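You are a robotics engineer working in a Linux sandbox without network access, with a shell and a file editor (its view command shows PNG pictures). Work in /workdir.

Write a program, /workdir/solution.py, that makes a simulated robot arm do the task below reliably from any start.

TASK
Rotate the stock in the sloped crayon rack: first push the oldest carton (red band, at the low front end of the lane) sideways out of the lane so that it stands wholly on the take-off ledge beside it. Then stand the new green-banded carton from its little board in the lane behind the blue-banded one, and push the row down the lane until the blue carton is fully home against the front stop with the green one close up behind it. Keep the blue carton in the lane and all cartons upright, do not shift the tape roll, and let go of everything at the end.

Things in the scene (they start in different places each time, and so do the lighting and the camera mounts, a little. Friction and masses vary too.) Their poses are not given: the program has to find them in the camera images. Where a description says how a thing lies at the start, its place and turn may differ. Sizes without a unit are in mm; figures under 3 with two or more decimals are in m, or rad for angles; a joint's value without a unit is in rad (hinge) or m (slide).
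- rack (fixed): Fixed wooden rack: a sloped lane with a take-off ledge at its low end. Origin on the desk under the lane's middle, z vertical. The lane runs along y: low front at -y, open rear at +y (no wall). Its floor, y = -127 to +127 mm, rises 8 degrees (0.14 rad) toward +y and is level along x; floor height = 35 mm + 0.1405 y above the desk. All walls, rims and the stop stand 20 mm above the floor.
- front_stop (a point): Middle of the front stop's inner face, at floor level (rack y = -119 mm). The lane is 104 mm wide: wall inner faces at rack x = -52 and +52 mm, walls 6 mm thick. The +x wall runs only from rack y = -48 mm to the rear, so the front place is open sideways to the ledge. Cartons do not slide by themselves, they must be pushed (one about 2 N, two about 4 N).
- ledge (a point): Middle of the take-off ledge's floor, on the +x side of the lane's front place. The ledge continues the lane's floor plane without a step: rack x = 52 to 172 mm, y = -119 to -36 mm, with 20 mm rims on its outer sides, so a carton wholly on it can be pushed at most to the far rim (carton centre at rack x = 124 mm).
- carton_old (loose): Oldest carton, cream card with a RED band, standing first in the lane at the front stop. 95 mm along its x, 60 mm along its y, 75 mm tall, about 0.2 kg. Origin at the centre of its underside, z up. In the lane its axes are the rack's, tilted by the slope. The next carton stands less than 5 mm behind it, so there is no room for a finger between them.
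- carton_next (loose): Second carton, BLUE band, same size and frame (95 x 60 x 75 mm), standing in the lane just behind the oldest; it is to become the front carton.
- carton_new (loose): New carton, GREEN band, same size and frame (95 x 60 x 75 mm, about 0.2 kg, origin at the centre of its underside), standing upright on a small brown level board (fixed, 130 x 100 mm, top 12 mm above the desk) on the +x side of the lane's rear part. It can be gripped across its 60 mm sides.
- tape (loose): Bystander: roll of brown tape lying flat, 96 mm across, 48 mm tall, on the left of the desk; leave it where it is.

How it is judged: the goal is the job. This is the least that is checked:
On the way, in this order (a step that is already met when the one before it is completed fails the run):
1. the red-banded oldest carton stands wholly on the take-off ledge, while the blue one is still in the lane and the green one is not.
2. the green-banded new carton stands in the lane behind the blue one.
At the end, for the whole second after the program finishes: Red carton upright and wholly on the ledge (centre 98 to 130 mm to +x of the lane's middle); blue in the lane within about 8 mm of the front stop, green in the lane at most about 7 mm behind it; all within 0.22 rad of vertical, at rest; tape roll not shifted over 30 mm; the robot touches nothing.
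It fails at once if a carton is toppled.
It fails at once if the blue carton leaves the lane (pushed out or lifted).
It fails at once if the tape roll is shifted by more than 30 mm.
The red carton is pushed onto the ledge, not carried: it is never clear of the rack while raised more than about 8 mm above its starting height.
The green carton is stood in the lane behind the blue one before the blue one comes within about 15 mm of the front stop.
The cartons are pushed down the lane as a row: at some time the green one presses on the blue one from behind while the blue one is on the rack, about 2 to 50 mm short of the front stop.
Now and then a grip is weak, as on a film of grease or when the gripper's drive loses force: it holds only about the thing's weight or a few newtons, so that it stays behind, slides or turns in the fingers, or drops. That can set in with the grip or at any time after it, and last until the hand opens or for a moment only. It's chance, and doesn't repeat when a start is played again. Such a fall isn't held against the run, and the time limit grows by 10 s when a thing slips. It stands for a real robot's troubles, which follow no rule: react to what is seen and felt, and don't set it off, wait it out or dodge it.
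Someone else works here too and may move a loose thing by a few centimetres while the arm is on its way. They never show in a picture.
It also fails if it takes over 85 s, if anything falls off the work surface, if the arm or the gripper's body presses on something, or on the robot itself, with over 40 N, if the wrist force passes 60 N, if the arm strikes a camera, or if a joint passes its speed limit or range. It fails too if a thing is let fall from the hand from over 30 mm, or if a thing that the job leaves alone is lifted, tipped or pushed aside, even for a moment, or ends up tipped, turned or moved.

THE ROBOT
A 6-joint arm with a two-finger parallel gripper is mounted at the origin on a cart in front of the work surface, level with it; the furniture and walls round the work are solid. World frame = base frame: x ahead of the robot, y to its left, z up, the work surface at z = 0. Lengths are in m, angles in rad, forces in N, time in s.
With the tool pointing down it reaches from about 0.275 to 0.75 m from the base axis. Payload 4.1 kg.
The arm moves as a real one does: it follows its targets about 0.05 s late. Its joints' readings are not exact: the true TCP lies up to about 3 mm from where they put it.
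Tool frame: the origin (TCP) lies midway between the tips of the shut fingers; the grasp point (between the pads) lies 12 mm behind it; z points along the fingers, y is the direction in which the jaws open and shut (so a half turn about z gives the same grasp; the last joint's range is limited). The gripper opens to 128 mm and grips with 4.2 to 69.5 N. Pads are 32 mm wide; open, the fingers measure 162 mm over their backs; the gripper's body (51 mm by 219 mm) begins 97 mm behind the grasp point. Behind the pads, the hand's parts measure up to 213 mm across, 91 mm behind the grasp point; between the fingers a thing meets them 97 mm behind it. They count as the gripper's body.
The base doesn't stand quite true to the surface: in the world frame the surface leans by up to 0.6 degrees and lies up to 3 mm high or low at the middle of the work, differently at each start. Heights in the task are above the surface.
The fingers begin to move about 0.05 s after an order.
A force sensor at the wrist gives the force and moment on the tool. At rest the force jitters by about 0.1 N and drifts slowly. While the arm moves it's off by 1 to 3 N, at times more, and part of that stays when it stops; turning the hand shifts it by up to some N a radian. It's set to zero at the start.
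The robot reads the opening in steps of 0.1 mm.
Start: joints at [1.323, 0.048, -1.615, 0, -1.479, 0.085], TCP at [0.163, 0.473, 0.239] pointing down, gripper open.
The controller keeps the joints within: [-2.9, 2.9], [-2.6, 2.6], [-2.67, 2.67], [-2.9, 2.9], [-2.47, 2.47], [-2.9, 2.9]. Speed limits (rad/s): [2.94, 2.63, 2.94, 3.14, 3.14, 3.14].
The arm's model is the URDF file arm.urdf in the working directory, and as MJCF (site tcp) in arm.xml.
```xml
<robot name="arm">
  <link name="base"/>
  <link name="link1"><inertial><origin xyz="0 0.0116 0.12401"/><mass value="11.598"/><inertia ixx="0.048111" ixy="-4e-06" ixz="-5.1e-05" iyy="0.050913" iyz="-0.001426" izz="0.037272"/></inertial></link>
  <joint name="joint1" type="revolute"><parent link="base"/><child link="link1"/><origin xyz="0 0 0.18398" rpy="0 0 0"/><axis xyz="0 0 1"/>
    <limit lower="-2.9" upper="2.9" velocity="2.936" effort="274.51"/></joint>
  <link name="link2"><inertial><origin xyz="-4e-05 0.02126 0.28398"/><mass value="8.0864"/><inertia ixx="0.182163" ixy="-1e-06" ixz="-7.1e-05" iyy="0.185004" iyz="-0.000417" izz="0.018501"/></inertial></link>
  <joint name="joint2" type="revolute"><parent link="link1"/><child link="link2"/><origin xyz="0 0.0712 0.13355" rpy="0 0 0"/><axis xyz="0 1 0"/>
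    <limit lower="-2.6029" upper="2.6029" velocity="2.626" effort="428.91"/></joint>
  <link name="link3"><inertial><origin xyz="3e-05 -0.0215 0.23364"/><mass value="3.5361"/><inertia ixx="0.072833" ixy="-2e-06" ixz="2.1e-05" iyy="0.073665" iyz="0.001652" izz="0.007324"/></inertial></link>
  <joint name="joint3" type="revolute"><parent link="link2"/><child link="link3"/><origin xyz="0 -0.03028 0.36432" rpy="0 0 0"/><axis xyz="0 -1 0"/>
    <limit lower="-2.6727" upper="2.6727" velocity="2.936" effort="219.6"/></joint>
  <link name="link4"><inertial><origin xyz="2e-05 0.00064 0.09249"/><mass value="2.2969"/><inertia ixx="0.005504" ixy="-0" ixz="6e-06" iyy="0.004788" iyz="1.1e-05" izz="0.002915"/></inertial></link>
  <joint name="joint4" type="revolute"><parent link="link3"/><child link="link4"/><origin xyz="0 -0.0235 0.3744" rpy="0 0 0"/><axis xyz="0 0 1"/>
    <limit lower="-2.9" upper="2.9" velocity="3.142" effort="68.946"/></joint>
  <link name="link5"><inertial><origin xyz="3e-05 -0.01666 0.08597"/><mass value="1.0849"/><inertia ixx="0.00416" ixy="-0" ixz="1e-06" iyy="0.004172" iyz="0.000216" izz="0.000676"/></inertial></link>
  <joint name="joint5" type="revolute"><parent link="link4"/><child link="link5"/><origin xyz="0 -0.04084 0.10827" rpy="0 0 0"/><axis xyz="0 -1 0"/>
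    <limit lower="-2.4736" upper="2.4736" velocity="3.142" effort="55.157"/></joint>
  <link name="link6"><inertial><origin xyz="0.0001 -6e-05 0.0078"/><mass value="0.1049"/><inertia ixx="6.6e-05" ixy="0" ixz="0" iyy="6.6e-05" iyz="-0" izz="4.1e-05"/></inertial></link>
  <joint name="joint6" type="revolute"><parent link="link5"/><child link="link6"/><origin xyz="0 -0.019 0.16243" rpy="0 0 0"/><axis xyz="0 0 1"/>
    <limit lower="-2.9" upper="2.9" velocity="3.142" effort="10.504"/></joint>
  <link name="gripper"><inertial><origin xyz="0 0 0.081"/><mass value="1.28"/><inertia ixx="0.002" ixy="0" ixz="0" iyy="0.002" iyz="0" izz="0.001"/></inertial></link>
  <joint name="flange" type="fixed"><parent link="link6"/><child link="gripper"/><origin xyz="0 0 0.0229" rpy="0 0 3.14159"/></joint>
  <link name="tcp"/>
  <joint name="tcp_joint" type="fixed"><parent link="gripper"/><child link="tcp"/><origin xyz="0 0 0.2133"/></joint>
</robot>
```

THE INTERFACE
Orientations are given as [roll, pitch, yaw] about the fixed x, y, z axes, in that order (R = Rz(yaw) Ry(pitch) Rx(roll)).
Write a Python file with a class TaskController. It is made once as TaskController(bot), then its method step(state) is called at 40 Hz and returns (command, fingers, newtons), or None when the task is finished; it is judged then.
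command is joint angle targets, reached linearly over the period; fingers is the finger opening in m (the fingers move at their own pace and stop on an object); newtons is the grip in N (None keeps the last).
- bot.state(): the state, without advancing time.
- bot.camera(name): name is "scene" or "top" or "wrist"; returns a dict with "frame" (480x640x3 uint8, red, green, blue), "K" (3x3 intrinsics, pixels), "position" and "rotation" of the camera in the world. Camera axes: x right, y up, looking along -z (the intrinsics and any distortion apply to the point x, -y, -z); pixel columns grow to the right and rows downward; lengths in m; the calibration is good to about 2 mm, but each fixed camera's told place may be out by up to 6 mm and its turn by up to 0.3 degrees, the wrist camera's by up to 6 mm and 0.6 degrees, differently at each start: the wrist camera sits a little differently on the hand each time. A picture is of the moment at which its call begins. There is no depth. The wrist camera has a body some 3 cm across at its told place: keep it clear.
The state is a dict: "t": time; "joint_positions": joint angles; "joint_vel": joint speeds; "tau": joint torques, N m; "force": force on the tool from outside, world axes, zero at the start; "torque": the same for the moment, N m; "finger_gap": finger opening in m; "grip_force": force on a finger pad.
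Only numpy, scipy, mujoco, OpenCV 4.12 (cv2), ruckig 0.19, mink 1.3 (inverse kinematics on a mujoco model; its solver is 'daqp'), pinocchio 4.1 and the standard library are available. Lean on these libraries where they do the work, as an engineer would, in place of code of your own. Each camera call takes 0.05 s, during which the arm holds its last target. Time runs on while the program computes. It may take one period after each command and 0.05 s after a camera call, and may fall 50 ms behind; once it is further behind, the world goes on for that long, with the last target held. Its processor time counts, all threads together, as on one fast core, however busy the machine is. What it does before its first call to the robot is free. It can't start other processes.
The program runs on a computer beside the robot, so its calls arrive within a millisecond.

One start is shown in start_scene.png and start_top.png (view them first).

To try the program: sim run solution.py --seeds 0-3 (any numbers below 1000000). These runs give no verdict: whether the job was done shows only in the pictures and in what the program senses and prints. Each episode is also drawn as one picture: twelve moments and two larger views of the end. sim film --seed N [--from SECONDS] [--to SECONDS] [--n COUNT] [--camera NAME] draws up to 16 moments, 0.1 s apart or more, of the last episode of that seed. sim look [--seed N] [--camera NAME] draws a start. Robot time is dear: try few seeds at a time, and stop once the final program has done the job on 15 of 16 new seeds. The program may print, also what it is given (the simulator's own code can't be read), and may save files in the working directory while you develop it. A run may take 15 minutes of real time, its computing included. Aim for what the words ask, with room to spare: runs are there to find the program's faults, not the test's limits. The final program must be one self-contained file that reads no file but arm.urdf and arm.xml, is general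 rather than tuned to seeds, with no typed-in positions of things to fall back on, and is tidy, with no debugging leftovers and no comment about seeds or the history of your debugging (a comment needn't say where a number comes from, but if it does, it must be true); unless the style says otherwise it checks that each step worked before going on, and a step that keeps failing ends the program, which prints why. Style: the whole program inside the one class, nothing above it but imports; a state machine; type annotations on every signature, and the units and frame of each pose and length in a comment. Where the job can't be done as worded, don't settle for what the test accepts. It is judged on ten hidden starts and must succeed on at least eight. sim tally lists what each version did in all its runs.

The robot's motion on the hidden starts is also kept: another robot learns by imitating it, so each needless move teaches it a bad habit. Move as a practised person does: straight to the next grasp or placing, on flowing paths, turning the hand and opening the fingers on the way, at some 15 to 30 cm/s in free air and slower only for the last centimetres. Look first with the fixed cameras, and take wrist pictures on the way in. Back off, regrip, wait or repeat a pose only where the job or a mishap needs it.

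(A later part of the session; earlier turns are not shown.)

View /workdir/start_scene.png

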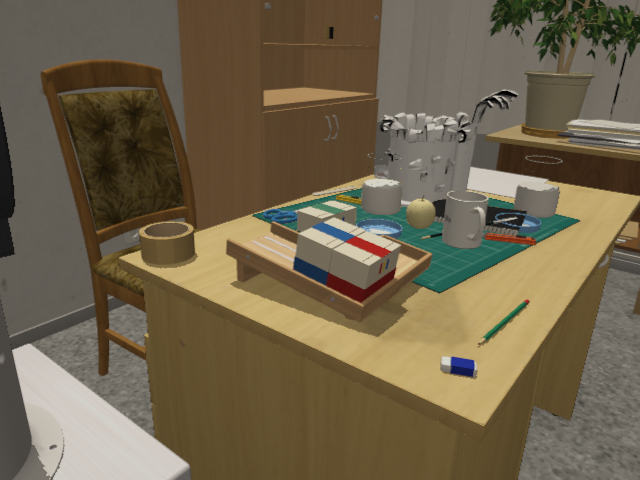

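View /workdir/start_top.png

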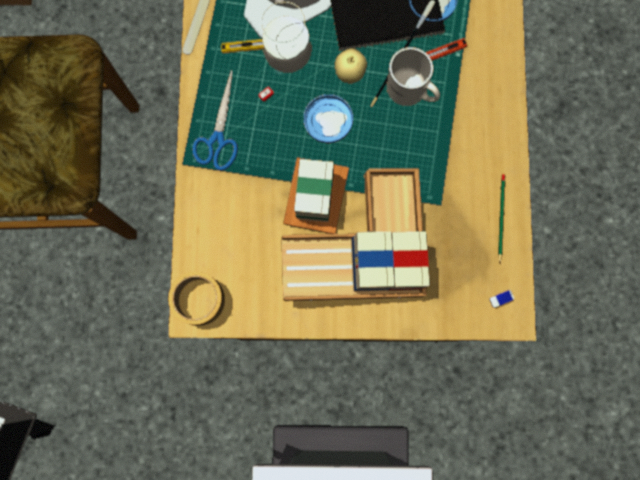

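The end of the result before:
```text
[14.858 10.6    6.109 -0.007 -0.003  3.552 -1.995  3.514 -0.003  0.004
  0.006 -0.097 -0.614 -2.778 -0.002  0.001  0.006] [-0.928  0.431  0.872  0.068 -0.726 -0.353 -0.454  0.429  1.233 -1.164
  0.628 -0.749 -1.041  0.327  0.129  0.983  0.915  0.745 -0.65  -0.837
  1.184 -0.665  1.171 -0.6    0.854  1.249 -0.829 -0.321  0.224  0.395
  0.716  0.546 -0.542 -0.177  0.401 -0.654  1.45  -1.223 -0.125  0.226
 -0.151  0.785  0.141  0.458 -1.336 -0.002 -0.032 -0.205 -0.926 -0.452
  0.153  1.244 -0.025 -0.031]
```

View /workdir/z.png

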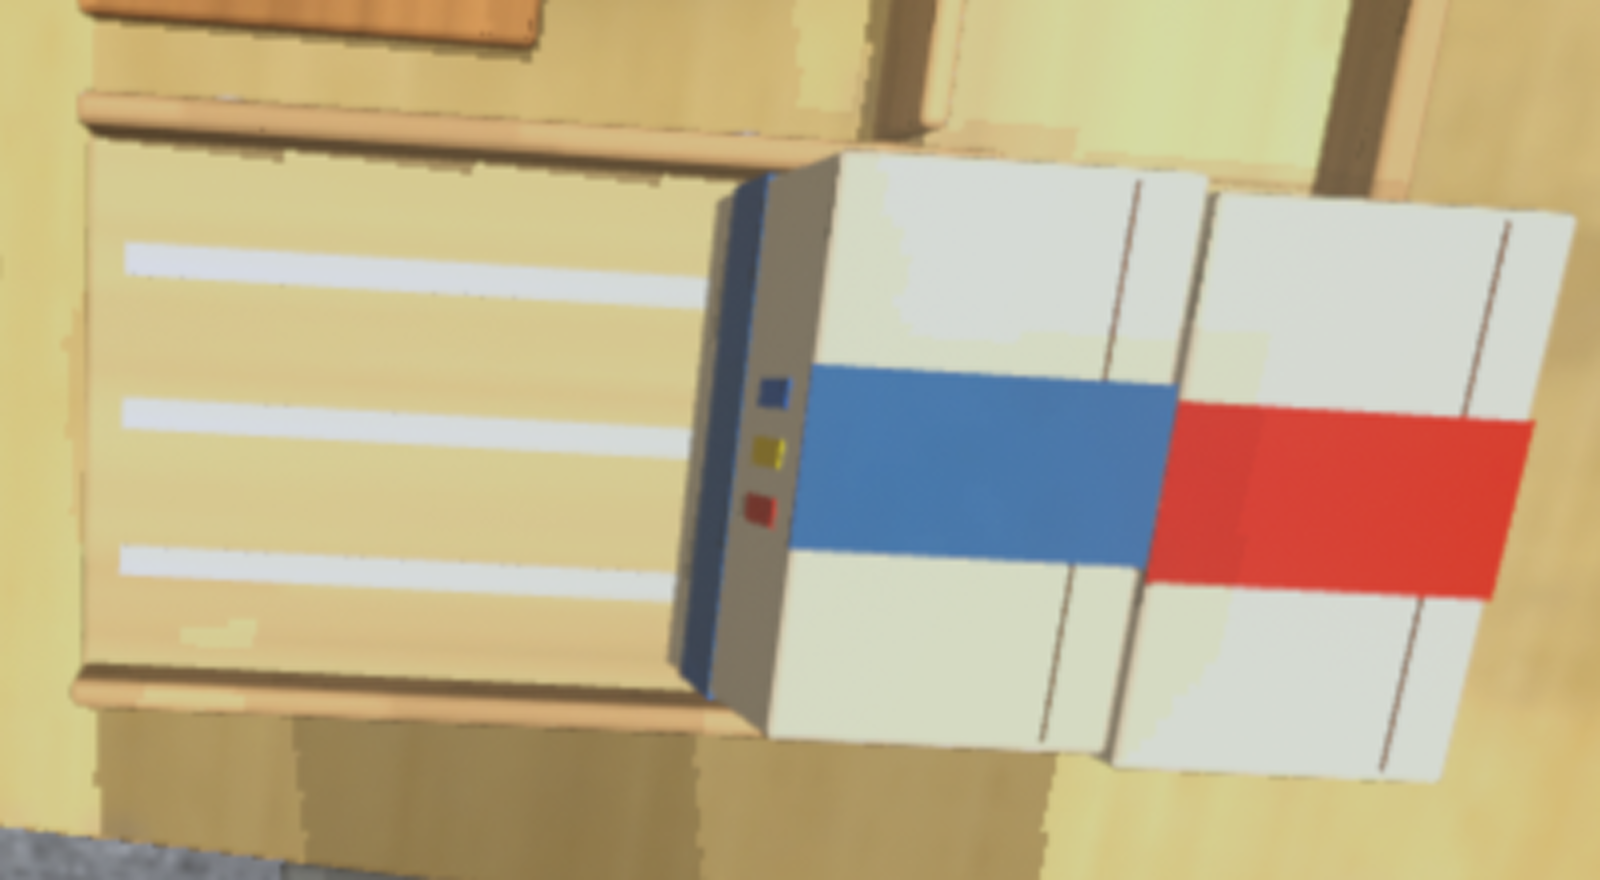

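```bash
cd /workdir; cat > solution.py <<'E'
from types import SimpleNamespace
from typing import Any, Callable, Generator, Optional, Sequence

import cv2
import mink
import mujoco
import numpy as np
import ruckig
from scipy.optimize import least_squares
from scipy.spatial.transform import Rotation


class TaskController:
    """Rotates the stock in the sloped crayon rack.

    A state machine: each state is a generator that yields once per control
    period and returns the name of the next state.

    Lengths are in m, angles in rad, forces in N and times in s throughout.
    A pose is a 4x4 transform, in the world frame unless its comment names another.
      world:  the robot's base frame.
      lane:   origin on the middle of the lane's floor, x toward the ledge,
              y up the slope, z normal to the floor.
      carton: origin at the centre of the underside, x along the long side, z up.
      hand:   origin at the TCP, x toward the wrist camera, y along the jaws'
              travel, z from the fingertips toward the wrist.
      camera: x right, y down, z along the line of sight.
    """

    PERIOD = 0.025  # s
    FLIP = np.diag([1.0, -1.0, -1.0, 1.0])  # half turn about x: tool <-> hand, told camera <-> camera

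    # Carton, m, carton frame.
    HALF_LENGTH, HALF_WIDTH, HEIGHT = 0.0475, 0.030, 0.075
    BAND_HALF_X, BAND_HALF_Y = 0.015, 0.0305
    BAND_HUE = {"red": (0, 9), "blue": (108, 10), "green": (67, 12)}  # centre, spread; OpenCV hue

    # Rack, m, lane frame.
    SLOPE = 0.14  # rad, about the lane's x
    WALL_X, WALL_HEIGHT, WALL_THICKNESS = 0.052, 0.020, 0.006
    STOP_Y, REAR_Y = -0.120, 0.128
    LEDGE_END_X, LEDGE_REAR_Y = 0.172, -0.036
    HOME_Y = STOP_Y + HALF_WIDTH  # centre of a carton at the front stop
    LEDGE_GOAL_X = 0.114  # centre of the red carton after its push
    STRIP_X, STRIP_HALF_WIDTH = (-0.030, 0.0, 0.030), 0.003  # white strips on the floor
    LANE_Z, BOARD_Z = 0.035, 0.012  # m above the desk: the lane's origin, the board's top

    # Fingers, m, hand frame.
    FINGER_HALF_WIDTH, FINGER_THICKNESS, FINGER_LENGTH = 0.016, 0.017, 0.103
    PAD_OUTLINE = ((0.015, 0.0), (0.0106, 0.0), (0.0, 0.0061), (-0.0106, 0.0), (-0.015, 0.0))  # x, groove
    GRASP_OPENING, RELEASE_OPENING = 0.088, 0.072

    # Fingertip heights, m, carton frame. Pushes are low so that nothing tips.
    SIDE_PUSH_Z, ROW_PUSH_Z, GRASP_Z, HOVER_Z = 0.027, 0.010, 0.024, 0.092

    FAST, NEAR, PUSH, CREEP = 0.28, 0.16, 0.09, 0.018  # m/s
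    GRIP = 35.0  # N
    MAX_VISITS = 5  # entries into one state before the job is given up

    def __init__(self, bot: Any) -> None:
        self.bot = bot
        model = mujoco.MjModel.from_xml_path("arm.xml")
        self.arm = mink.Configuration(model)  # commanded joints
        self.sensed_arm = mink.Configuration(model)
        self.ik_task = mink.FrameTask("tcp", "site", position_cost=1.0, orientation_cost=0.3)
        self.ik_limits = [mink.ConfigurationLimit(model, min_distance_from_limits=0.03)]

        self.sensed = bot.state()
        self.arm.update(np.array(self.sensed["joint_positions"]))
        self.opening = float(self.sensed["finger_gap"])  # m, commanded
        self.goal = self._coordinates(self._hand())  # where the running legs end: world xyz, rpy
        self.legs: list[SimpleNamespace] = []

        self.mount_fix = np.eye(4)  # true wrist camera in the told wrist camera's frame
        self.lane = np.eye(4)  # world
        self.cartons: dict[str, np.ndarray] = {}  # world, as last seen
        self.held = np.eye(4)  # green carton in the hand frame

        self.states: dict[str, Callable[[], Generator[None, None, str]]] = {
            "survey": self._survey,
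            "reach_red": self._reach_red,
            "push_red": self._push_red,
            "reach_green": self._reach_green,
            "grasp": self._grasp,
            "lift": self._lift,
            "carry": self._carry,
            "set_down": self._set_down,
            "put_back": self._put_back,
            "find_green": self._find_green,
            "reach_row": self._reach_row,
            "push_row": self._push_row,
            "withdraw": self._withdraw,
        }
        self.state = "survey"
        self.machine = self._run()

    def step(self, state: dict[str, Any]) -> Optional[tuple[np.ndarray, float, float]]:
        self.sensed = state
        try:
            next(self.machine)
        except StopIteration:
            return None
        return self._joint_targets(), self.opening, self.GRIP

    # ------------------------------------------------------------ state machine

    def _run(self) -> Generator[None, None, None]:
        visits = dict.fromkeys(self.states, 0)
        while self.state in self.states:
            visits[self.state] += 1
            if visits[self.state] > self.MAX_VISITS:
                self.state = self._report(f"still failing after {self.MAX_VISITS} tries", "failed")
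            else:
                self.state = yield from self.states[self.state]()
        while self.legs:
            yield

    def _report(self, what: str, next_state: str) -> str:
        print(f"{self.sensed['t']:.1f} s, {self.state}: {what} -> {next_state}")
        return next_state

    def _survey(self) -> Generator[None, None, str]:
        """Find the cartons in the top picture and calibrate the wrist camera."""
        view = self._look("top")
        front_z = self.LANE_Z + np.sin(self.SLOPE) * self.HOME_Y  # m, world
        red = self._scan_desk(view, "red", front_z, self.SLOPE)
        green = self._scan_desk(view, "green", self.BOARD_Z, 0.0)
        yield
        if red is None or green is None:
            return self._report("the red or the green carton is not in sight", "survey")
        self.cartons = {"red": red, "green": green, "blue": red @ self._pose(y=2 * self.HALF_WIDTH)}
        self.lane = red @ self._pose(y=-self.HOME_Y)
        if not self._calibrate_wrist(self._look("wrist")):
            return self._report("the fingertips are not in the wrist picture", "survey")
        return "reach_red"

    def _reach_red(self) -> Generator[None, None, str]:
        """Bring the shut fingers over the red carton's near end and measure the rack from there."""
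        self.opening = 0.0
        yield from self._move(self._side_pusher(self._in_lane("red")[0] - 0.010, self.HOVER_Z),
                              self.FAST, blend=0.003)
        view = self._look("wrist")
        if not (self._track(view, "red") and self._track(view, "blue") and self._locate_lane(view)):
            return self._report("the lane and its cartons are not in sight", "reach_red")
        return "push_red"

    def _push_red(self) -> Generator[None, None, str]:
        """Reach in over the near wall and slide the red carton onto the ledge."""
        start = self._side_pusher(self._in_lane("red")[0] - 0.010, self.SIDE_PUSH_Z)
        if (yield from self._move(start, self.NEAR, blend=0.006, max_force=8.0)):
            yield from self._move(self._side_pusher(self.LEDGE_GOAL_X, self.SIDE_PUSH_Z),
                                  self.PUSH, max_force=14.0)
        view = self._look("wrist")
        self._track(view, "red")
        clear_x = self._lane_point(self._hand())[0] + self.FINGER_HALF_WIDTH + self.HALF_LENGTH  # lane
        yield from self._move(self._side_pusher(clear_x - 0.008, self.HEIGHT + 0.040),
                              self.FAST, blend=0.034)
        if not self._red_on_ledge():
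            return self._report("the red carton is not wholly on the ledge", "reach_red")
        return "reach_green"

    def _reach_green(self) -> Generator[None, None, str]:
        """Bring the open fingers over the green carton, following it if it was moved."""
        self.opening = self.GRASP_OPENING
        for _ in range(self.MAX_VISITS):
            aim = self.cartons["green"]
            yield from self._move(aim @ self._pose(z=self.HEIGHT + 0.030), self.FAST, blend=0.003)
            if not self._track(self._look("wrist"), "green"):
                break
            if self._is_near(aim, self.cartons["green"], 0.018, 0.15):
                return "grasp"
        return self._report("the green carton is not where it was", "find_green")

    def _grasp(self) -> Generator[None, None, str]:
        """Close the fingers low on the green carton, so that it has far to slide before it is lost."""
        green = self.cartons["green"]
        self._add_leg(green @ self._pose(z=self.HEIGHT + 0.030), self.FAST)
        grasp = green @ self._pose(z=self._grasp_height(green))
        if not (yield from self._move(grasp, self.NEAR, blend=0.006, max_force=8.0)):
            yield from self._move(green @ self._pose(z=self.HEIGHT + 0.030), self.NEAR)
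            return self._report("the fingers met something on the way down", "reach_green")
        yield from self._work_fingers(0.0)
        self.held = np.linalg.inv(self._hand()) @ green
        if not self._track_held(self._look("wrist")) or abs(self.held[0, 3]) > 0.015:
            return self._report("the fingers did not close on the carton's middle", "find_green")
        return "lift"

    def _lift(self) -> Generator[None, None, str]:
        """Lift the carton just over the lane's wall and see that it came along."""
        gripped = self.held
        rise = self.WALL_HEIGHT + 0.018 - self._in_lane("green")[2]  # m, world z
        yield from self._move(self._pose(z=max(rise, 0.015)) @ self._pose(*self.goal),
                              self.NEAR, blend=0.004)
        if not self._track_held(self._look("wrist")):
            return self._report("the carton slipped out of the fingers", "put_back")
        if not self._is_near(gripped, self.held, 0.005, 0.10):
            return self._report("the carton slid in the fingers", "put_back")
        return "carry"

    def _carry(self) -> Generator[None, None, str]:
        """Carry the carton over its place in the lane and measure it against the lane there."""
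        gripped = self.held
        if not (yield from self._move(self._placing(self.WALL_HEIGHT + 0.014), self.FAST,
                                      blend=0.003, max_force=12.0)):
            return self._report("the carton met something on the way", "put_back")
        view = self._look("wrist")
        self._track(view, "blue")
        self._fit_lane(view)
        if not self._track_held(view):
            return self._report("the carton slipped out of the fingers", "put_back")
        if not self._is_near(gripped, self.held, 0.005, 0.10):
            return self._report("the carton slid in the fingers", "set_down")
        return "set_down"

    def _set_down(self) -> Generator[None, None, str]:
        """Lower the carton until the floor is felt, let go, and see that it stands in the lane."""
        self._add_leg(self._placing(max(self._in_lane("green")[2], 0.004)), self.FAST)
        if (yield from self._move(self._placing(0.004), self.PUSH, blend=0.002, max_force=7.0)):
            yield from self._move(self._placing(-0.006), self.CREEP, max_force=4.0)
        if self._track_held(self._look("wrist")) and self._in_lane("green")[2] > 0.010:
            return self._report("the carton caught on a wall", "lift")
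        yield from self._work_fingers(self.RELEASE_OPENING)
        if not (self._track(self._look("wrist"), "green", loose=True) and self._green_behind_blue()):
            return self._report("the carton does not stand in the lane", "find_green")
        return "reach_row"

    def _put_back(self) -> Generator[None, None, str]:
        """After a slip, lower what is still in the fingers until it rests, ready for a new grip."""
        if self._track_held(self._look("wrist")):
            green = self.cartons["green"]
            drop = green[2, 3] - self._ground_under(green, self.HALF_LENGTH, self.HALF_WIDTH)  # world z
            rest = self._pose(z=-max(drop - 0.004, 0.0)) @ self._hand()
            if not (yield from self._move(rest, self.PUSH, blend=0.002, max_force=6.0)):
                return "find_green"
        if self._is_gripping():
            yield from self._move(self._pose(z=-0.012) @ self._pose(*self.goal), self.CREEP, max_force=4.0)
        return "find_green"

    def _find_green(self) -> Generator[None, None, str]:
        """Open the hand and find out where the green carton has ended up."""
        beside_blue = abs(self._lane_point(self._hand())[0]) < self.WALL_X + self.FINGER_HALF_WIDTH
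        yield from self._work_fingers(self.RELEASE_OPENING if beside_blue else self.GRASP_OPENING)
        seen = self._track(self._look("wrist"), "green", loose=True)
        if seen and self._green_behind_blue():
            return "reach_row"
        between = np.linalg.inv(self._hand()) @ self.cartons["green"]  # hand frame
        if seen and self._is_near(self._pose(z=between[2, 3]), between, 0.008, 0.12):
            return "grasp"
        x, y, _ = self._lane_point(self._hand())
        yield from self._move(self._pose(z=0.16 - self.goal[2]) @ self._pose(*self.goal), self.FAST)
        if not self._track(self._look("wrist"), "green", loose=True):
            yield from self._move(self.lane @ self._pose(-0.10, 0.30, 0.14), self.FAST)
            green = self._scan_desk(self._look("top"), "green", self.BOARD_Z, 0.0)
            if green is None:
                return self._report("the green carton stands upright nowhere in sight", "failed")
            self.cartons["green"] = green
            yield from self._move(green @ self._pose(z=0.16), self.FAST, blend=0.03)
        return "reach_row" if self._green_behind_blue() else "reach_green"

    def _reach_row(self) -> Generator[None, None, str]:
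        """Hop over the green carton, shutting the fingers on the way, and come down behind it."""
        x, y, z = self._lane_point(self._hand())
        if z < self.HOVER_Z:
            yield from self._move(self.lane @ self._pose(x, y, self.HOVER_Z + 0.004), self.FAST, blend=0.016)
        self.opening = 0.0
        start_y = self._in_lane("green")[1] + 0.008  # lane
        yield from self._move(self._row_pusher(start_y, self.HOVER_Z), self.FAST, blend=0.012)
        yield from self._wait_until(lambda: self.sensed["finger_gap"] < 0.020, 1.5)
        if not (yield from self._move(self._row_pusher(start_y, self.ROW_PUSH_Z), self.NEAR,
                                      blend=0.006, max_force=8.0)):
            return self._report("the fingers met something on the way down", "withdraw")
        return "push_row"

    def _push_row(self) -> Generator[None, None, str]:
        """Push green against blue and both down the lane until the front stop is felt."""
        end_y = self.HOME_Y + 2 * self.HALF_WIDTH  # green's centre, lane
        if (yield from self._move(self._row_pusher(end_y + 0.005, self.ROW_PUSH_Z), self.PUSH,
                                  blend=0.003, max_force=16.0)):
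            yield from self._move(self._row_pusher(end_y - 0.008, self.ROW_PUSH_Z), self.CREEP,
                                  max_force=5.0)
        return "withdraw"

    def _withdraw(self) -> Generator[None, None, str]:
        """Lift the hand clear and check the whole result."""
        x, y, _ = self._lane_point(self._hand())
        yield from self._move(self.lane @ self._pose(x, y + 0.010, self.HEIGHT + 0.045, -self.SLOPE / 2),
                              self.FAST)
        view = self._look("wrist")
        if not (self._track(view, "green") and self._track(view, "blue")):
            return self._report("the row is not in sight", "withdraw")
        self._track(view, "red")
        if not (self._red_on_ledge() and self._green_behind_blue()):
            return self._report("a carton has left its place", "failed")
        blue_y, green_y = self._in_lane("blue")[1], self._in_lane("green")[1]
        if blue_y - self.HOME_Y > 0.005 or green_y - blue_y - 2 * self.HALF_WIDTH > 0.004:
            return self._report("the row is not home", "reach_row")
        return self._report("the stock is rotated", "done")

    # ------------------------------------------------------------ task geometry

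    def _side_pusher(self, carton_x: float, height: float) -> np.ndarray:
        """Hand pose (world) touching the red carton centred at lane x, tips at lane z and leading."""
        x = carton_x - self.HALF_LENGTH - self.FINGER_HALF_WIDTH
        return self.lane @ self._pose(x, self._in_lane("red")[1], height, pitch=-0.03)

    def _row_pusher(self, carton_y: float, height: float) -> np.ndarray:
        """Hand pose (world) touching the green carton centred at lane y, tips at lane z and leading."""
        y = carton_y + self.HALF_WIDTH + self.FINGER_THICKNESS
        return self.lane @ self._pose(0.0, y, height, roll=-self.SLOPE / 2)

    def _placing(self, height: float) -> np.ndarray:
        """Hand pose (world) holding the carton at lane z, with room for a finger behind the blue one."""
        room = self.RELEASE_OPENING / 2 + self.FINGER_THICKNESS + 0.006  # m, lane y
        y = self._in_lane("blue")[1] + self.HALF_WIDTH + room
        return self.lane @ self._pose(0.0, y, height) @ np.linalg.inv(self.held)

    def _grasp_height(self, carton: np.ndarray) -> float:
        """Fingertip height (m, carton frame) at which the open fingers stay above the rack."""
        ground = self._ground_under(carton, self.FINGER_HALF_WIDTH + 0.004,
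                                    self.opening / 2 + self.FINGER_THICKNESS + 0.004)
        return float(np.clip(ground + 0.006 - carton[2, 3], self.GRASP_Z, self.HEIGHT - 0.015))

    def _ground_under(self, pose: np.ndarray, half_x: float, half_y: float) -> float:
        """World z (m) of the highest fixture under a rectangle (m) centred in a pose's xy plane."""
        grid = np.mgrid[-half_x:half_x:33j, -half_y:half_y:33j, 0:1].reshape(3, -1).T
        x, y, _ = self._apply(np.linalg.inv(self.lane) @ pose, grid).T

        def within(margin: float) -> np.ndarray:
            lane = (x < self.WALL_X + margin) & (y < self.REAR_Y)
            ledge = (x < self.LEDGE_END_X + margin) & (y < self.LEDGE_REAR_Y + margin)
            return (x > -self.WALL_X - margin) & (y > self.STOP_Y - margin) & (lane | ledge)

        tops = self._apply(self.lane, np.c_[x, y, np.where(within(0.0), 0.0, self.WALL_HEIGHT)])
        return float(tops[within(self.WALL_THICKNESS), 2].max(initial=self.BOARD_Z))

    def _lane_point(self, pose: np.ndarray) -> np.ndarray:
        """Origin (m, lane frame) of a world pose."""
        return np.linalg.solve(self.lane, pose[:, 3])[:3]

    def _in_lane(self, colour: str) -> np.ndarray:
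        """Origin (m, lane frame) of a carton as last seen."""
        return self._lane_point(self.cartons[colour])

    def _red_on_ledge(self) -> bool:
        return bool(self._in_lane("red")[0] > self.WALL_X + self.HALF_LENGTH + 0.004)

    def _green_behind_blue(self) -> bool:
        y = self._in_lane("green")[1]
        return bool(self._in_lane("blue")[1] < y < self.REAR_Y
                    and self._is_near(self.lane @ self._pose(y=y), self.cartons["green"], 0.012, 0.18))

    def _is_gripping(self) -> bool:
        return abs(self.sensed["finger_gap"] - 2 * self.HALF_WIDTH) < 0.006

    # ------------------------------------------------------------ motion

    def _add_leg(self, pose: np.ndarray, speed: float) -> SimpleNamespace:
        """Start a straight jerk-limited leg to a hand pose (world). Legs that overlap add up to a curve."""
        goal = self._coordinates(pose)
        shift = goal - self.goal
        length = max(np.linalg.norm(shift[:3]), 0.22 * np.linalg.norm(shift[3:]), 1e-6)  # m; 0.22 m a rad
        order = ruckig.InputParameter(1)
        order.target_position = [length]
        order.max_velocity, order.max_acceleration, order.max_jerk = [speed], [0.9], [9.0]
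        profile = ruckig.Trajectory(1)
        ruckig.Ruckig(1).calculate(order, profile)
        leg = SimpleNamespace(shift=shift, length=length, left=length, profile=profile, time=0.0)
        self.legs.append(leg)
        self.goal = goal
        return leg

    def _move(self, pose: np.ndarray, speed: float, blend: float = 0.0,
              max_force: float = 25.0) -> Generator[None, None, bool]:
        """Move to within blend (m) of a hand pose (world); False if stopped by a change in force (N)."""
        leg = self._add_leg(pose, speed)
        force = np.array(self.sensed["force"])
        while leg.left > blend + 1e-9:
            yield
            if np.linalg.norm(self.sensed["force"] - force) > max_force:
                self.legs.clear()
                self.goal = self._coordinates(self._hand())
                return False
        return True

    def _wait_until(self, condition: Callable[[], bool], timeout: float) -> Generator[None, None, None]:
        deadline = self.sensed["t"] + timeout
        while not condition() and self.sensed["t"] < deadline:
            yield

    def _work_fingers(self, opening: float) -> Generator[None, None, None]:
        """Drive the fingers to an opening (m) and wait until they reach it or squeeze something."""
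        self.opening = opening
        closing = opening < self.sensed["finger_gap"]
        yield from self._wait_until(lambda: abs(self.sensed["finger_gap"] - opening) < 0.003
                                    or (closing and self._is_gripping()
                                        and self.sensed["grip_force"] > 0.6 * self.GRIP), 1.2)

    def _joint_targets(self) -> np.ndarray:
        """Advance the legs by one period and solve for the joint angles (rad)."""
        target = self.goal.copy()
        for leg in self.legs:
            leg.time = min(leg.time + self.PERIOD, leg.profile.duration)
            leg.left = leg.length - leg.profile.at_time(leg.time)[0][0]
            target -= leg.shift * leg.left / leg.length
        self.legs = [leg for leg in self.legs if leg.time < leg.profile.duration]
        self.ik_task.set_target(mink.SE3.from_matrix(self._pose(*target) @ self.FLIP))
        for _ in range(2):
            velocity = mink.solve_ik(self.arm, [self.ik_task], self.PERIOD, "daqp",
                                     damping=1e-6, limits=self.ik_limits)
            self.arm.integrate_inplace(velocity, self.PERIOD)
        return self.arm.q

    def _hand(self) -> np.ndarray:
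        """Hand pose (world) from the joint readings."""
        self.sensed_arm.update(np.array(self.sensed["joint_positions"]))
        return self.sensed_arm.get_transform_frame_to_world("tcp", "site").as_matrix() @ self.FLIP

    # ------------------------------------------------------------ finding things

    def _look(self, name: str) -> SimpleNamespace:
        """Take a picture: pixels, intrinsics, camera pose (world) and a mask of what the hand hides."""
        shot = self.bot.camera(name)
        view = SimpleNamespace(rgb=np.ascontiguousarray(shot["frame"]), K=np.array(shot["K"]),
                               pose=self._pose(*shot["position"], *shot["rotation"]) @ self.FLIP)
        view.hsv = cv2.cvtColor(view.rgb, cv2.COLOR_RGB2HSV)
        view.smooth = cv2.GaussianBlur(view.rgb.astype(np.float32), (5, 5), 0.7)
        view.hidden = np.zeros(view.rgb.shape[:2], np.uint8)
        if name == "wrist":
            view.pose = view.pose @ self.mount_fix
            inner = self.sensed["finger_gap"] / 2 - 0.002  # m, hand y
            outer = inner + self.FINGER_THICKNESS + 0.004
            half, top = self.FINGER_HALF_WIDTH + 0.002, self.FINGER_LENGTH
            boxes = [((-half, half), (side * inner, side * outer), (0.0, top)) for side in (-1, 1)]
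            boxes.append(((-0.20, 0.028), (-0.11, 0.11), (top + 0.006,)))  # the gripper's body, and beyond
            for box in boxes:
                corners = self._apply(self._hand(), np.stack(np.meshgrid(*box), -1).reshape(-1, 3))
                cv2.fillConvexPoly(view.hidden, cv2.convexHull(np.int32(self._project(view, corners))), 1)
        return view

    def _calibrate_wrist(self, view: SimpleNamespace) -> bool:
        """Correct the wrist camera's told mount from the outline of the open pads."""
        view.hidden[:] = 0
        edges = []  # hand frame
        for side in (-1, 1):
            tip = np.array([(x, side * (self.sensed["finger_gap"] / 2 + groove), 0.0)
                            for x, groove in self.PAD_OUTLINE])
            outline = np.vstack([tip, tip[-1] + (0.0, 0.0, 0.022), tip[-1] + (0.0, 0.0, 0.044)])
            edges += [(a, b, (0, -side, 0)) for a, b in zip(outline, outline[1:])]
            edges.append((tip[0], tip[0] + (0.0, side * 0.008, 0.0), (1, 0, 0)))
        hand = np.linalg.inv(view.pose) @ self._hand()  # camera frame
        edges = np.array(edges) @ hand[:3, :3].T + np.outer((1, 1, 0), hand[:3, 3])

        # Coarse: the shift (m, camera frame) that puts dark inside the outline and light outside it.
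        points, outward = self._edge_points(edges, 3)
        shifts = np.mgrid[-0.009:0.009:13j, -0.009:0.009:13j, -0.008:0.008:7j].reshape(3, -1).T
        brightness = np.log(view.smooth.sum(axis=2) + 30.0)
        inside, outside = (self._sample(brightness, self._project(view, self._apply(
            view.pose, shifts[:, None] + points + step * outward))) for step in (-0.0015, 0.0015))
        shift = shifts[np.minimum(outside - inside, 0.6).sum(axis=1).argmax()]

        seen = self._fit_edges(view, edges, view.pose, (0.004,) * 3 + (0.006,) * 3, (5.0, 3.0), shift)
        if seen is not None:
            self.mount_fix = self.mount_fix @ np.linalg.inv(seen) @ view.pose
        return seen is not None

    def _scan_desk(self, view: SimpleNamespace, colour: str, z: float, roll: float) -> Optional[np.ndarray]:
        """Pose (world) of a carton anywhere in reach, standing at world z (m) with a given roll (rad)."""
        top = self._match_top(view, colour, self._pose(x=0.52, z=z + self.HEIGHT), 0.36,
                              np.arange(-1.5, 1.6, 0.15), 0.004)
        if top is None:
            return None
        return self._fit_top(view, top @ self._pose(roll=roll), (0.01, 0.01, 1e-4, 1e-4, 1e-4, 0.2), (4.0, 3.0))

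    def _track(self, view: SimpleNamespace, colour: str, loose: bool = False) -> bool:
        """Update a carton's pose from a wrist picture; if loose, its height and tilt are in doubt too."""
        last = self.cartons[colour] @ self._pose(z=self.HEIGHT)
        top = self._match_top(view, colour, last, 0.11, np.arange(-0.6, 0.61, 0.1), 0.0025,
                              np.arange(-0.06, 0.021, 0.02) if loose else (0.0,))
        if top is None:
            return False
        z, tilt = (0.02, 0.2) if loose else (0.003, 0.004)
        pose = self._fit_top(view, top, (0.01, 0.01, z, tilt, tilt, 0.2),
                             (14.0, 8.0, 4.0) if loose else (8.0, 4.0))
        if pose is not None:
            self.cartons[colour] = pose
        return pose is not None

    def _track_held(self, view: SimpleNamespace) -> bool:
        """Update the green carton's pose between the pads, where it can only slide or turn about hand y."""
        if not self._is_gripping():
            return False
        hand = view.pose @ np.linalg.inv(self.mount)
        x, _, z, _, pitch, _ = self._coordinates(self.held @ self._pose(z=self.HEIGHT))
        top = self._match_top(view, "green", hand @ self._pose(x, 0.0, z, pitch=pitch), 0.04, (0.0,),
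                              0.0015, np.arange(-0.056, 0.017, 0.008))
        if top is None:
            return False
        pose = self._fit_top(view, top, (0.01, 0.003, 0.01, 0.004, 0.2, 0.01), (12.0, 7.0, 4.0))
        if pose is None:
            return False
        x, _, z, _, pitch, _ = self._coordinates(np.linalg.inv(hand) @ pose)
        self.held = self._pose(x, 0.0, z, pitch=pitch)
        self.cartons["green"] = pose
        return True

    def _match_top(self, view: SimpleNamespace, colour: str, near: np.ndarray, reach: float,
                   turns: Sequence[float], cell: float, lifts: Sequence[float] = (0.0,)) -> Optional[np.ndarray]:
        """Rough pose (world) of a carton's top: a band of the colour between two cream fields."""
        hue, spread = self.BAND_HUE[colour]
        band = (cv2.inRange(view.hsv, (hue - spread, 70, 25), (hue + spread, 255, 255))
                | cv2.inRange(view.hsv, (min(hue - spread + 180, 255), 70, 25), (255, 255, 255)))
        cream = cv2.inRange(view.hsv, (0, 0, 70), (255, 72, 255))
        evidence = cv2.merge([band, cream])
        evidence[view.hidden > 0] = 128
        x, y = np.abs(self._cells(self.HALF_LENGTH, self.HALF_WIDTH + 0.008, cell))
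        on_band = np.clip((self.BAND_HALF_X - x) / cell + 0.5, 0, 1)
        on_top = np.clip((self.HALF_WIDTH - y) / cell + 0.5, 0, 1)
        middle, flanks, beside = (part / part.sum() for part in
                                  (on_band * on_top, (1 - on_band) * on_top, on_band * (1 - on_top)))
        template = np.dstack([0.6 * middle - 0.2 * beside, 0.4 * flanks])
        score, top = max((self._match(view, evidence, template, near @ self._pose(z=lift, yaw=turn), reach, cell)
                          for turn in turns for lift in lifts), key=lambda match: match[0])
        return top if score > 0.66 else None

    def _fit_top(self, view: SimpleNamespace, top: np.ndarray, doubt: Sequence[float],
                 windows: Sequence[float]) -> Optional[np.ndarray]:
        """Carton pose (world) from the edges of its top face and band, given the top's rough pose."""
        bx, by, x, y = self.BAND_HALF_X, self.BAND_HALF_Y, self.HALF_LENGTH, self.HALF_WIDTH
        edges = []  # frame of the top face
        for side in (-1, 1):
            edges += [((side * at, -y, 0), (side * at, y, 0), (side, 0, 0)) for at in (bx, x)]
            edges.append(((-bx, side * by, 0), (bx, side * by, 0), (0, side, 0)))
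            edges += [((end * bx, side * y, 0), (end * x, side * y, 0), (0, side, 0)) for end in (-1, 1)]
        fitted = self._fit_edges(view, np.array(edges), top, doubt, windows)
        return None if fitted is None else fitted @ self._pose(z=-self.HEIGHT)

    def _locate_lane(self, view: SimpleNamespace) -> bool:
        """Place the lane: its middle line by the floor's strips, its front and height by the red carton."""
        self.lane = self.lane @ self._pose(x=self._in_lane("blue")[0], z=self._in_lane("blue")[2])
        x, _ = self._cells(0.042, 0.025, 0.001)
        strips = np.abs(x[..., None] - self.STRIP_X).min(axis=2) < self.STRIP_HALF_WIDTH
        template = strips / strips.sum() - ~strips / (~strips).sum()
        whiteness = 255 - view.hsv[..., 1]
        _, rear = max((self._match(view, whiteness, template, self.lane @ self._pose(y=0.085, yaw=turn),
                                   0.014, 0.001) for turn in np.arange(-0.06, 0.061, 0.02)),
                      key=lambda match: match[0])
        red = np.linalg.inv(rear) @ self.cartons["red"]  # frame of the matched patch
        self.lane = rear @ self._pose(y=red[1, 3] - self.HOME_Y)
        return self._fit_lane(view)

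    def _fit_lane(self, view: SimpleNamespace) -> bool:
        """Refine the lane's sideways place and its turn from the strips in its rear part."""
        first = self._in_lane("blue")[1] + self.HALF_WIDTH + 0.045  # m, lane y
        edges = [((x + side * self.STRIP_HALF_WIDTH, first, 0), (x + side * self.STRIP_HALF_WIDTH, 0.118, 0),
                  (side, 0, 0)) for x in self.STRIP_X for side in (-1, 1)]
        lane = self._fit_edges(view, np.array(edges), self.lane, (0.005, 1e-5, 1e-5, 1e-5, 1e-5, 0.03), (4.0, 3.0))
        if lane is not None:
            self.lane = lane
        return lane is not None

    # ------------------------------------------------------------ image measurement

    def _match(self, view: SimpleNamespace, evidence: np.ndarray, template: np.ndarray, plane: np.ndarray,
               reach: float, cell: float) -> tuple[float, np.ndarray]:
        """Slide a template (cells of m) up to reach (m) over a pose's xy plane: best score and its pose."""
        margin = round(reach / cell)
        rows, columns = np.array(template.shape[:2]) + 2 * margin
        to_plane = np.array([[cell, 0, -cell * (columns // 2)], [0, cell, -cell * (rows // 2)], [0, 0, 1]])
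        homography = view.K @ (np.linalg.inv(view.pose) @ plane)[:3, [0, 1, 3]] @ to_plane
        flat = cv2.warpPerspective(evidence, homography, (columns, rows),
                                   flags=cv2.INTER_LINEAR | cv2.WARP_INVERSE_MAP)
        scores = cv2.matchTemplate(np.float32(flat), np.float32(template / 255), cv2.TM_CCORR)
        _, score, _, (column, row) = cv2.minMaxLoc(scores)
        return score, plane @ self._pose((column - margin) * cell, (row - margin) * cell)

    def _fit_edges(self, view: SimpleNamespace, edges: np.ndarray, pose: np.ndarray, doubt: Sequence[float],
                   windows: Sequence[float], shift: Sequence[float] = (0.0, 0.0, 0.0)) -> Optional[np.ndarray]:
        """Refine a pose (world) so that its edges fall on those in the picture; None if they do not.

        edges: start, end (m) and outward direction of each, in the pose's frame.
        doubt: how far the pose may be out, xyz (m) and rpy (rad) in its own frame.
        windows: search distance (pixels) of each pass. shift: first guess of the xyz correction (m).
        """
        points, outward = self._edge_points(edges, 8)
        along = np.repeat(edges[:, 1] - edges[:, 0], 8, axis=0)
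        change = np.r_[shift, 0.0, 0.0, 0.0] / doubt

        def pixels(step: np.ndarray, model: np.ndarray) -> np.ndarray:
            return self._project(view, self._apply(pose @ self._pose(*(step * doubt)), model))

        def misses(step: np.ndarray) -> np.ndarray:
            return (((pixels(step, points) - centres) * normals).sum(axis=1) - offsets)[found]

        for window in windows:
            centres = pixels(change, points)
            normals = (pixels(change, points + 0.01 * along) - centres)[:, ::-1] * (1, -1)
            normals *= ((pixels(change, points + 0.001 * outward) - centres) * normals).sum(axis=1)[:, None]
            normals /= np.linalg.norm(normals, axis=1)[:, None]
            offsets, found = self._edge_offsets(view, centres, normals, window)
            change = least_squares(lambda step: np.r_[misses(step), 0.3 * step], change,
                                   loss="cauchy", f_scale=window / 6, ftol=1e-3, max_nfev=8).x
        if np.sum(np.abs(misses(change)) < 1.2) < 0.35 * len(points):
            return None
        return pose @ self._pose(*(change * doubt))

    def _edge_offsets(self, view: SimpleNamespace, centres: np.ndarray, normals: np.ndarray,
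                      window: float) -> tuple[np.ndarray, np.ndarray]:
        """Offset (pixels) of the first clear colour step along each outward normal, and where there is one."""
        steps = np.arange(-window - 1.0, window + 1.1, 0.5)
        lines = centres[:, None] + steps[:, None] * normals[:, None]
        colours = self._sample(view.smooth, lines)
        slope = np.linalg.norm(colours[:, 2:] - colours[:, :-2], axis=2)
        before, here, after = slope[:, :-2], slope[:, 1:-1], slope[:, 2:]
        peaks = (here >= before) & (here > after) & (here > np.maximum(0.4 * here.max(axis=1), 6.0)[:, None])
        first = np.arange(len(lines)), peaks.argmax(axis=1)
        fraction = (after - before)[first] / np.maximum(2 * here - before - after, 1e-6)[first]
        in_sight = self._sample(1 - view.hidden, lines).min(axis=1) > 0
        return steps[2:-2][first[1]] + 0.25 * fraction, peaks.any(axis=1) & in_sight

    @staticmethod
    def _edge_points(edges: np.ndarray, count: int) -> tuple[np.ndarray, np.ndarray]:
        """Points (m) spread along each edge, and their outward directions, in the edges' frame."""
        share = np.linspace(0.15, 0.85, count)[:, None]
        points = edges[:, :1] * (1 - share) + edges[:, 1:2] * share
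        return points.reshape(-1, 3), np.repeat(edges[:, 2], count, axis=0)

    @staticmethod
    def _cells(half_x: float, half_y: float, cell: float) -> np.ndarray:
        """x and y (m, template frame) of a centred grid of cells."""
        nx, ny = int(half_x / cell), int(half_y / cell)
        return cell * np.array(np.meshgrid(np.arange(-nx, nx + 1), np.arange(-ny, ny + 1)))

    @staticmethod
    def _sample(image: np.ndarray, pixels: np.ndarray) -> np.ndarray:
        return cv2.remap(image, np.float32(pixels), None, cv2.INTER_LINEAR)

    def _project(self, view: SimpleNamespace, points: np.ndarray) -> np.ndarray:
        """Pixels of world points (m)."""
        rays = (points - view.pose[:3, 3]) @ view.pose[:3, :3] @ view.K.T
        return rays[..., :2] / rays[..., 2:]

    # ------------------------------------------------------------ poses

    @staticmethod
    def _pose(x: float = 0.0, y: float = 0.0, z: float = 0.0,
              roll: float = 0.0, pitch: float = 0.0, yaw: float = 0.0) -> np.ndarray:
        """Pose from a position (m) and turns (rad) about the parent frame's fixed axes."""
        pose = np.eye(4)
        pose[:3, :3] = Rotation.from_euler("xyz", (roll, pitch, yaw)).as_matrix()
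        pose[:3, 3] = x, y, z
        return pose

    @staticmethod
    def _coordinates(pose: np.ndarray) -> np.ndarray:
        """xyz (m) and rpy (rad) of a pose in its parent frame."""
        return np.r_[pose[:3, 3], Rotation.from_matrix(pose[:3, :3]).as_euler("xyz")]

    @staticmethod
    def _apply(pose: np.ndarray, points: np.ndarray) -> np.ndarray:
        """Points (m) taken from a pose's frame to its parent frame."""
        return points @ pose[:3, :3].T + pose[:3, 3]

    def _is_near(self, pose: np.ndarray, other: np.ndarray, distance: float, angle: float) -> bool:
        """Whether two poses in one frame agree to within a distance (m) and an angle (rad)."""
        offset = self._coordinates(np.linalg.inv(pose) @ other)
        return bool(np.linalg.norm(offset[:3]) < distance and np.linalg.norm(offset[3:]) < angle)
E
python3 - <<'E'
s=open('/workdir/solution.py').read()
s=s.replace("""        self.lane = np.eye(4)  # world
""","""        self.mount = np.eye(4)  # true wrist camera in the hand frame
        self.lane = np.eye(4)  # world
""")
s=s.replace("""            self.mount_fix = self.mount_fix @ np.linalg.inv(seen) @ view.pose
""","""            self.mount_fix = np.linalg.inv(seen) @ view.pose
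            self.mount = np.linalg.inv(hand) @ self.mount_fix
""")
s=s.replace("""        self.bot = bot
""","""        self.bot = bot
        cv2.setNumThreads(1)
""")
open('/workdir/solution.py','w').write(s)
E
cat > off.py <<'E'
import numpy as np,pickle,cv2,time
from solution import TaskController as T
np.set_printoptions(suppress=True,precision=1,linewidth=150)
class Bot:
    def state(s): return s.d['state']
    def camera(s,n): return s.d[n]
ims=[]
class D(T):
    def _fit_edges(s,v,e,*a):
        r=super()._fit_edges(v,e,*a)
        if not hasattr(v,'im'): v.im=v.rgb.copy(); v.im[v.hidden>0,2]=120; ims.append(v.im)
        if r is not None:
            for p in s._project(v,s._apply(r,s._edge_points(e,8)[0])): cv2.circle(v.im,tuple(np.round(p).astype(int)),0,(255,0,255))
        return r
for f in['p-212','p-72']:
    A=pickle.load(open(f'd/{f}.pkl','rb'));b=Bot();b.d=A[0];c=D(b)
    t=time.process_time();list(c._survey());print('survey',time.process_time()-t,'fix',c._coordinates(c.mount_fix)*1e3)
    for k,v in c.cartons.items():print(k,c._coordinates(v)*1e3)
    for i,cs in((1,['red','blue']),(2,['red','blue']),(3,['green'])):
        b.d=A[i];c.sensed=b.state();t=time.process_time();v=c._look('wrist');print('look',time.process_time()-t)
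        for k in cs:
            t=time.process_time();print(i,k,c._track(v,k),c._coordinates(c.cartons[k])*1e3,time.process_time()-t)
        if i<3:t=time.process_time();print('lane',c._locate_lane(v),c._coordinates(c.lane)*1e3,time.process_time()-t,c._in_lane('red')*1e3,c._in_lane('blue')*1e3)
cv2.imwrite('m.png',np.vstack([np.hstack([ims[k+j] for j in (1,3,4)]) for k in(0,5)])[...,::-1])
E
OMP_NUM_THREADS=1 python3 off.py
```

View /workdir/m.png

```text
survey 0.26010205500000005 fix [-3.4 -3.6  2.3  7.6  7.9  5.5]
red [ 526.  -202.4   22.9  139.4   13.6 -246.3]
green [ 702.5 -110.5   12.     0.    -0.  -611.3]
blue [ 540.6 -144.8   31.3  139.4   13.6 -246.3]
look 0.0021294769999999907
1 red True [ 523.7 -201.1   21.7  143.     5.  -245.4] 0.031396274
1 blue True [ 537.8 -140.8   30.8  150.7    8.9 -245.2] 0.03042232900000008
lane True [ 543.7 -114.3   34.6  139.4   13.  -242.6] 0.010254014000000033 [  1.6 -90.   -0.4] [  0.7 -27.4  -0. ]
look 0.0039059810000001693
2 red True [ 524.5 -200.2   22.5  139.5    0.8 -242.4] 0.031293404999999996
2 blue True [ 538.6 -139.5   30.7  150.     5.6 -241.2] 0.029958163999999954
lane True [ 544.4 -113.2   34.5  139.4   12.7 -240.5] 0.009500909999999863 [  1.5 -90.    0.5] [  0.6 -27.2  -0. ]
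look 0.006475336999999914
3 green True [ 699.  -107.3   13.     0.7   -3.9 -608.6] 0.03190876899999995
survey 0.21330305999999988 fix [-0.1  2.5 -2.8  8.5 -1.2  7. ]
red [485.  -62.2  23.1 139.9  -5.1  35.9]
green [623.2 113.5  12.   -0.   -0.   95.7]
blue [482.8  -2.9  31.4 139.9  -5.1  35.9]
look 0.00227443500000013
1 red True [490.4 -63.6  23.  137.4  -2.8  40.8] 0.03332558899999993
1 blue True [490.3  -1.9  31.9 140.2   0.7  38.1] 0.030735210000000013
lane True [488.2  25.5  35.7 139.9  -5.5  38.7] 0.010074160000000054 [ -1.3 -90.   -0.1] [  1.  -27.8  -0. ]
look 0.0023950669999999175
2 red True [491.3 -62.5  23.9 135.1  -2.1  37.8] 0.03274584300000005
2 blue True [491.4  -0.5  32.5 143.7  -2.1  37.1] 0.031747346999999815
lane True [489.   26.7  36.3 139.9  -5.2  37.2] 0.010716020000000048 [ -1.1 -90.    0.1] [  1.4 -27.5  -0. ]
look 0.002131239000000118
3 green True [628.3 115.6  13.1   0.7   0.8  95.4] 0.032106726999999946
```

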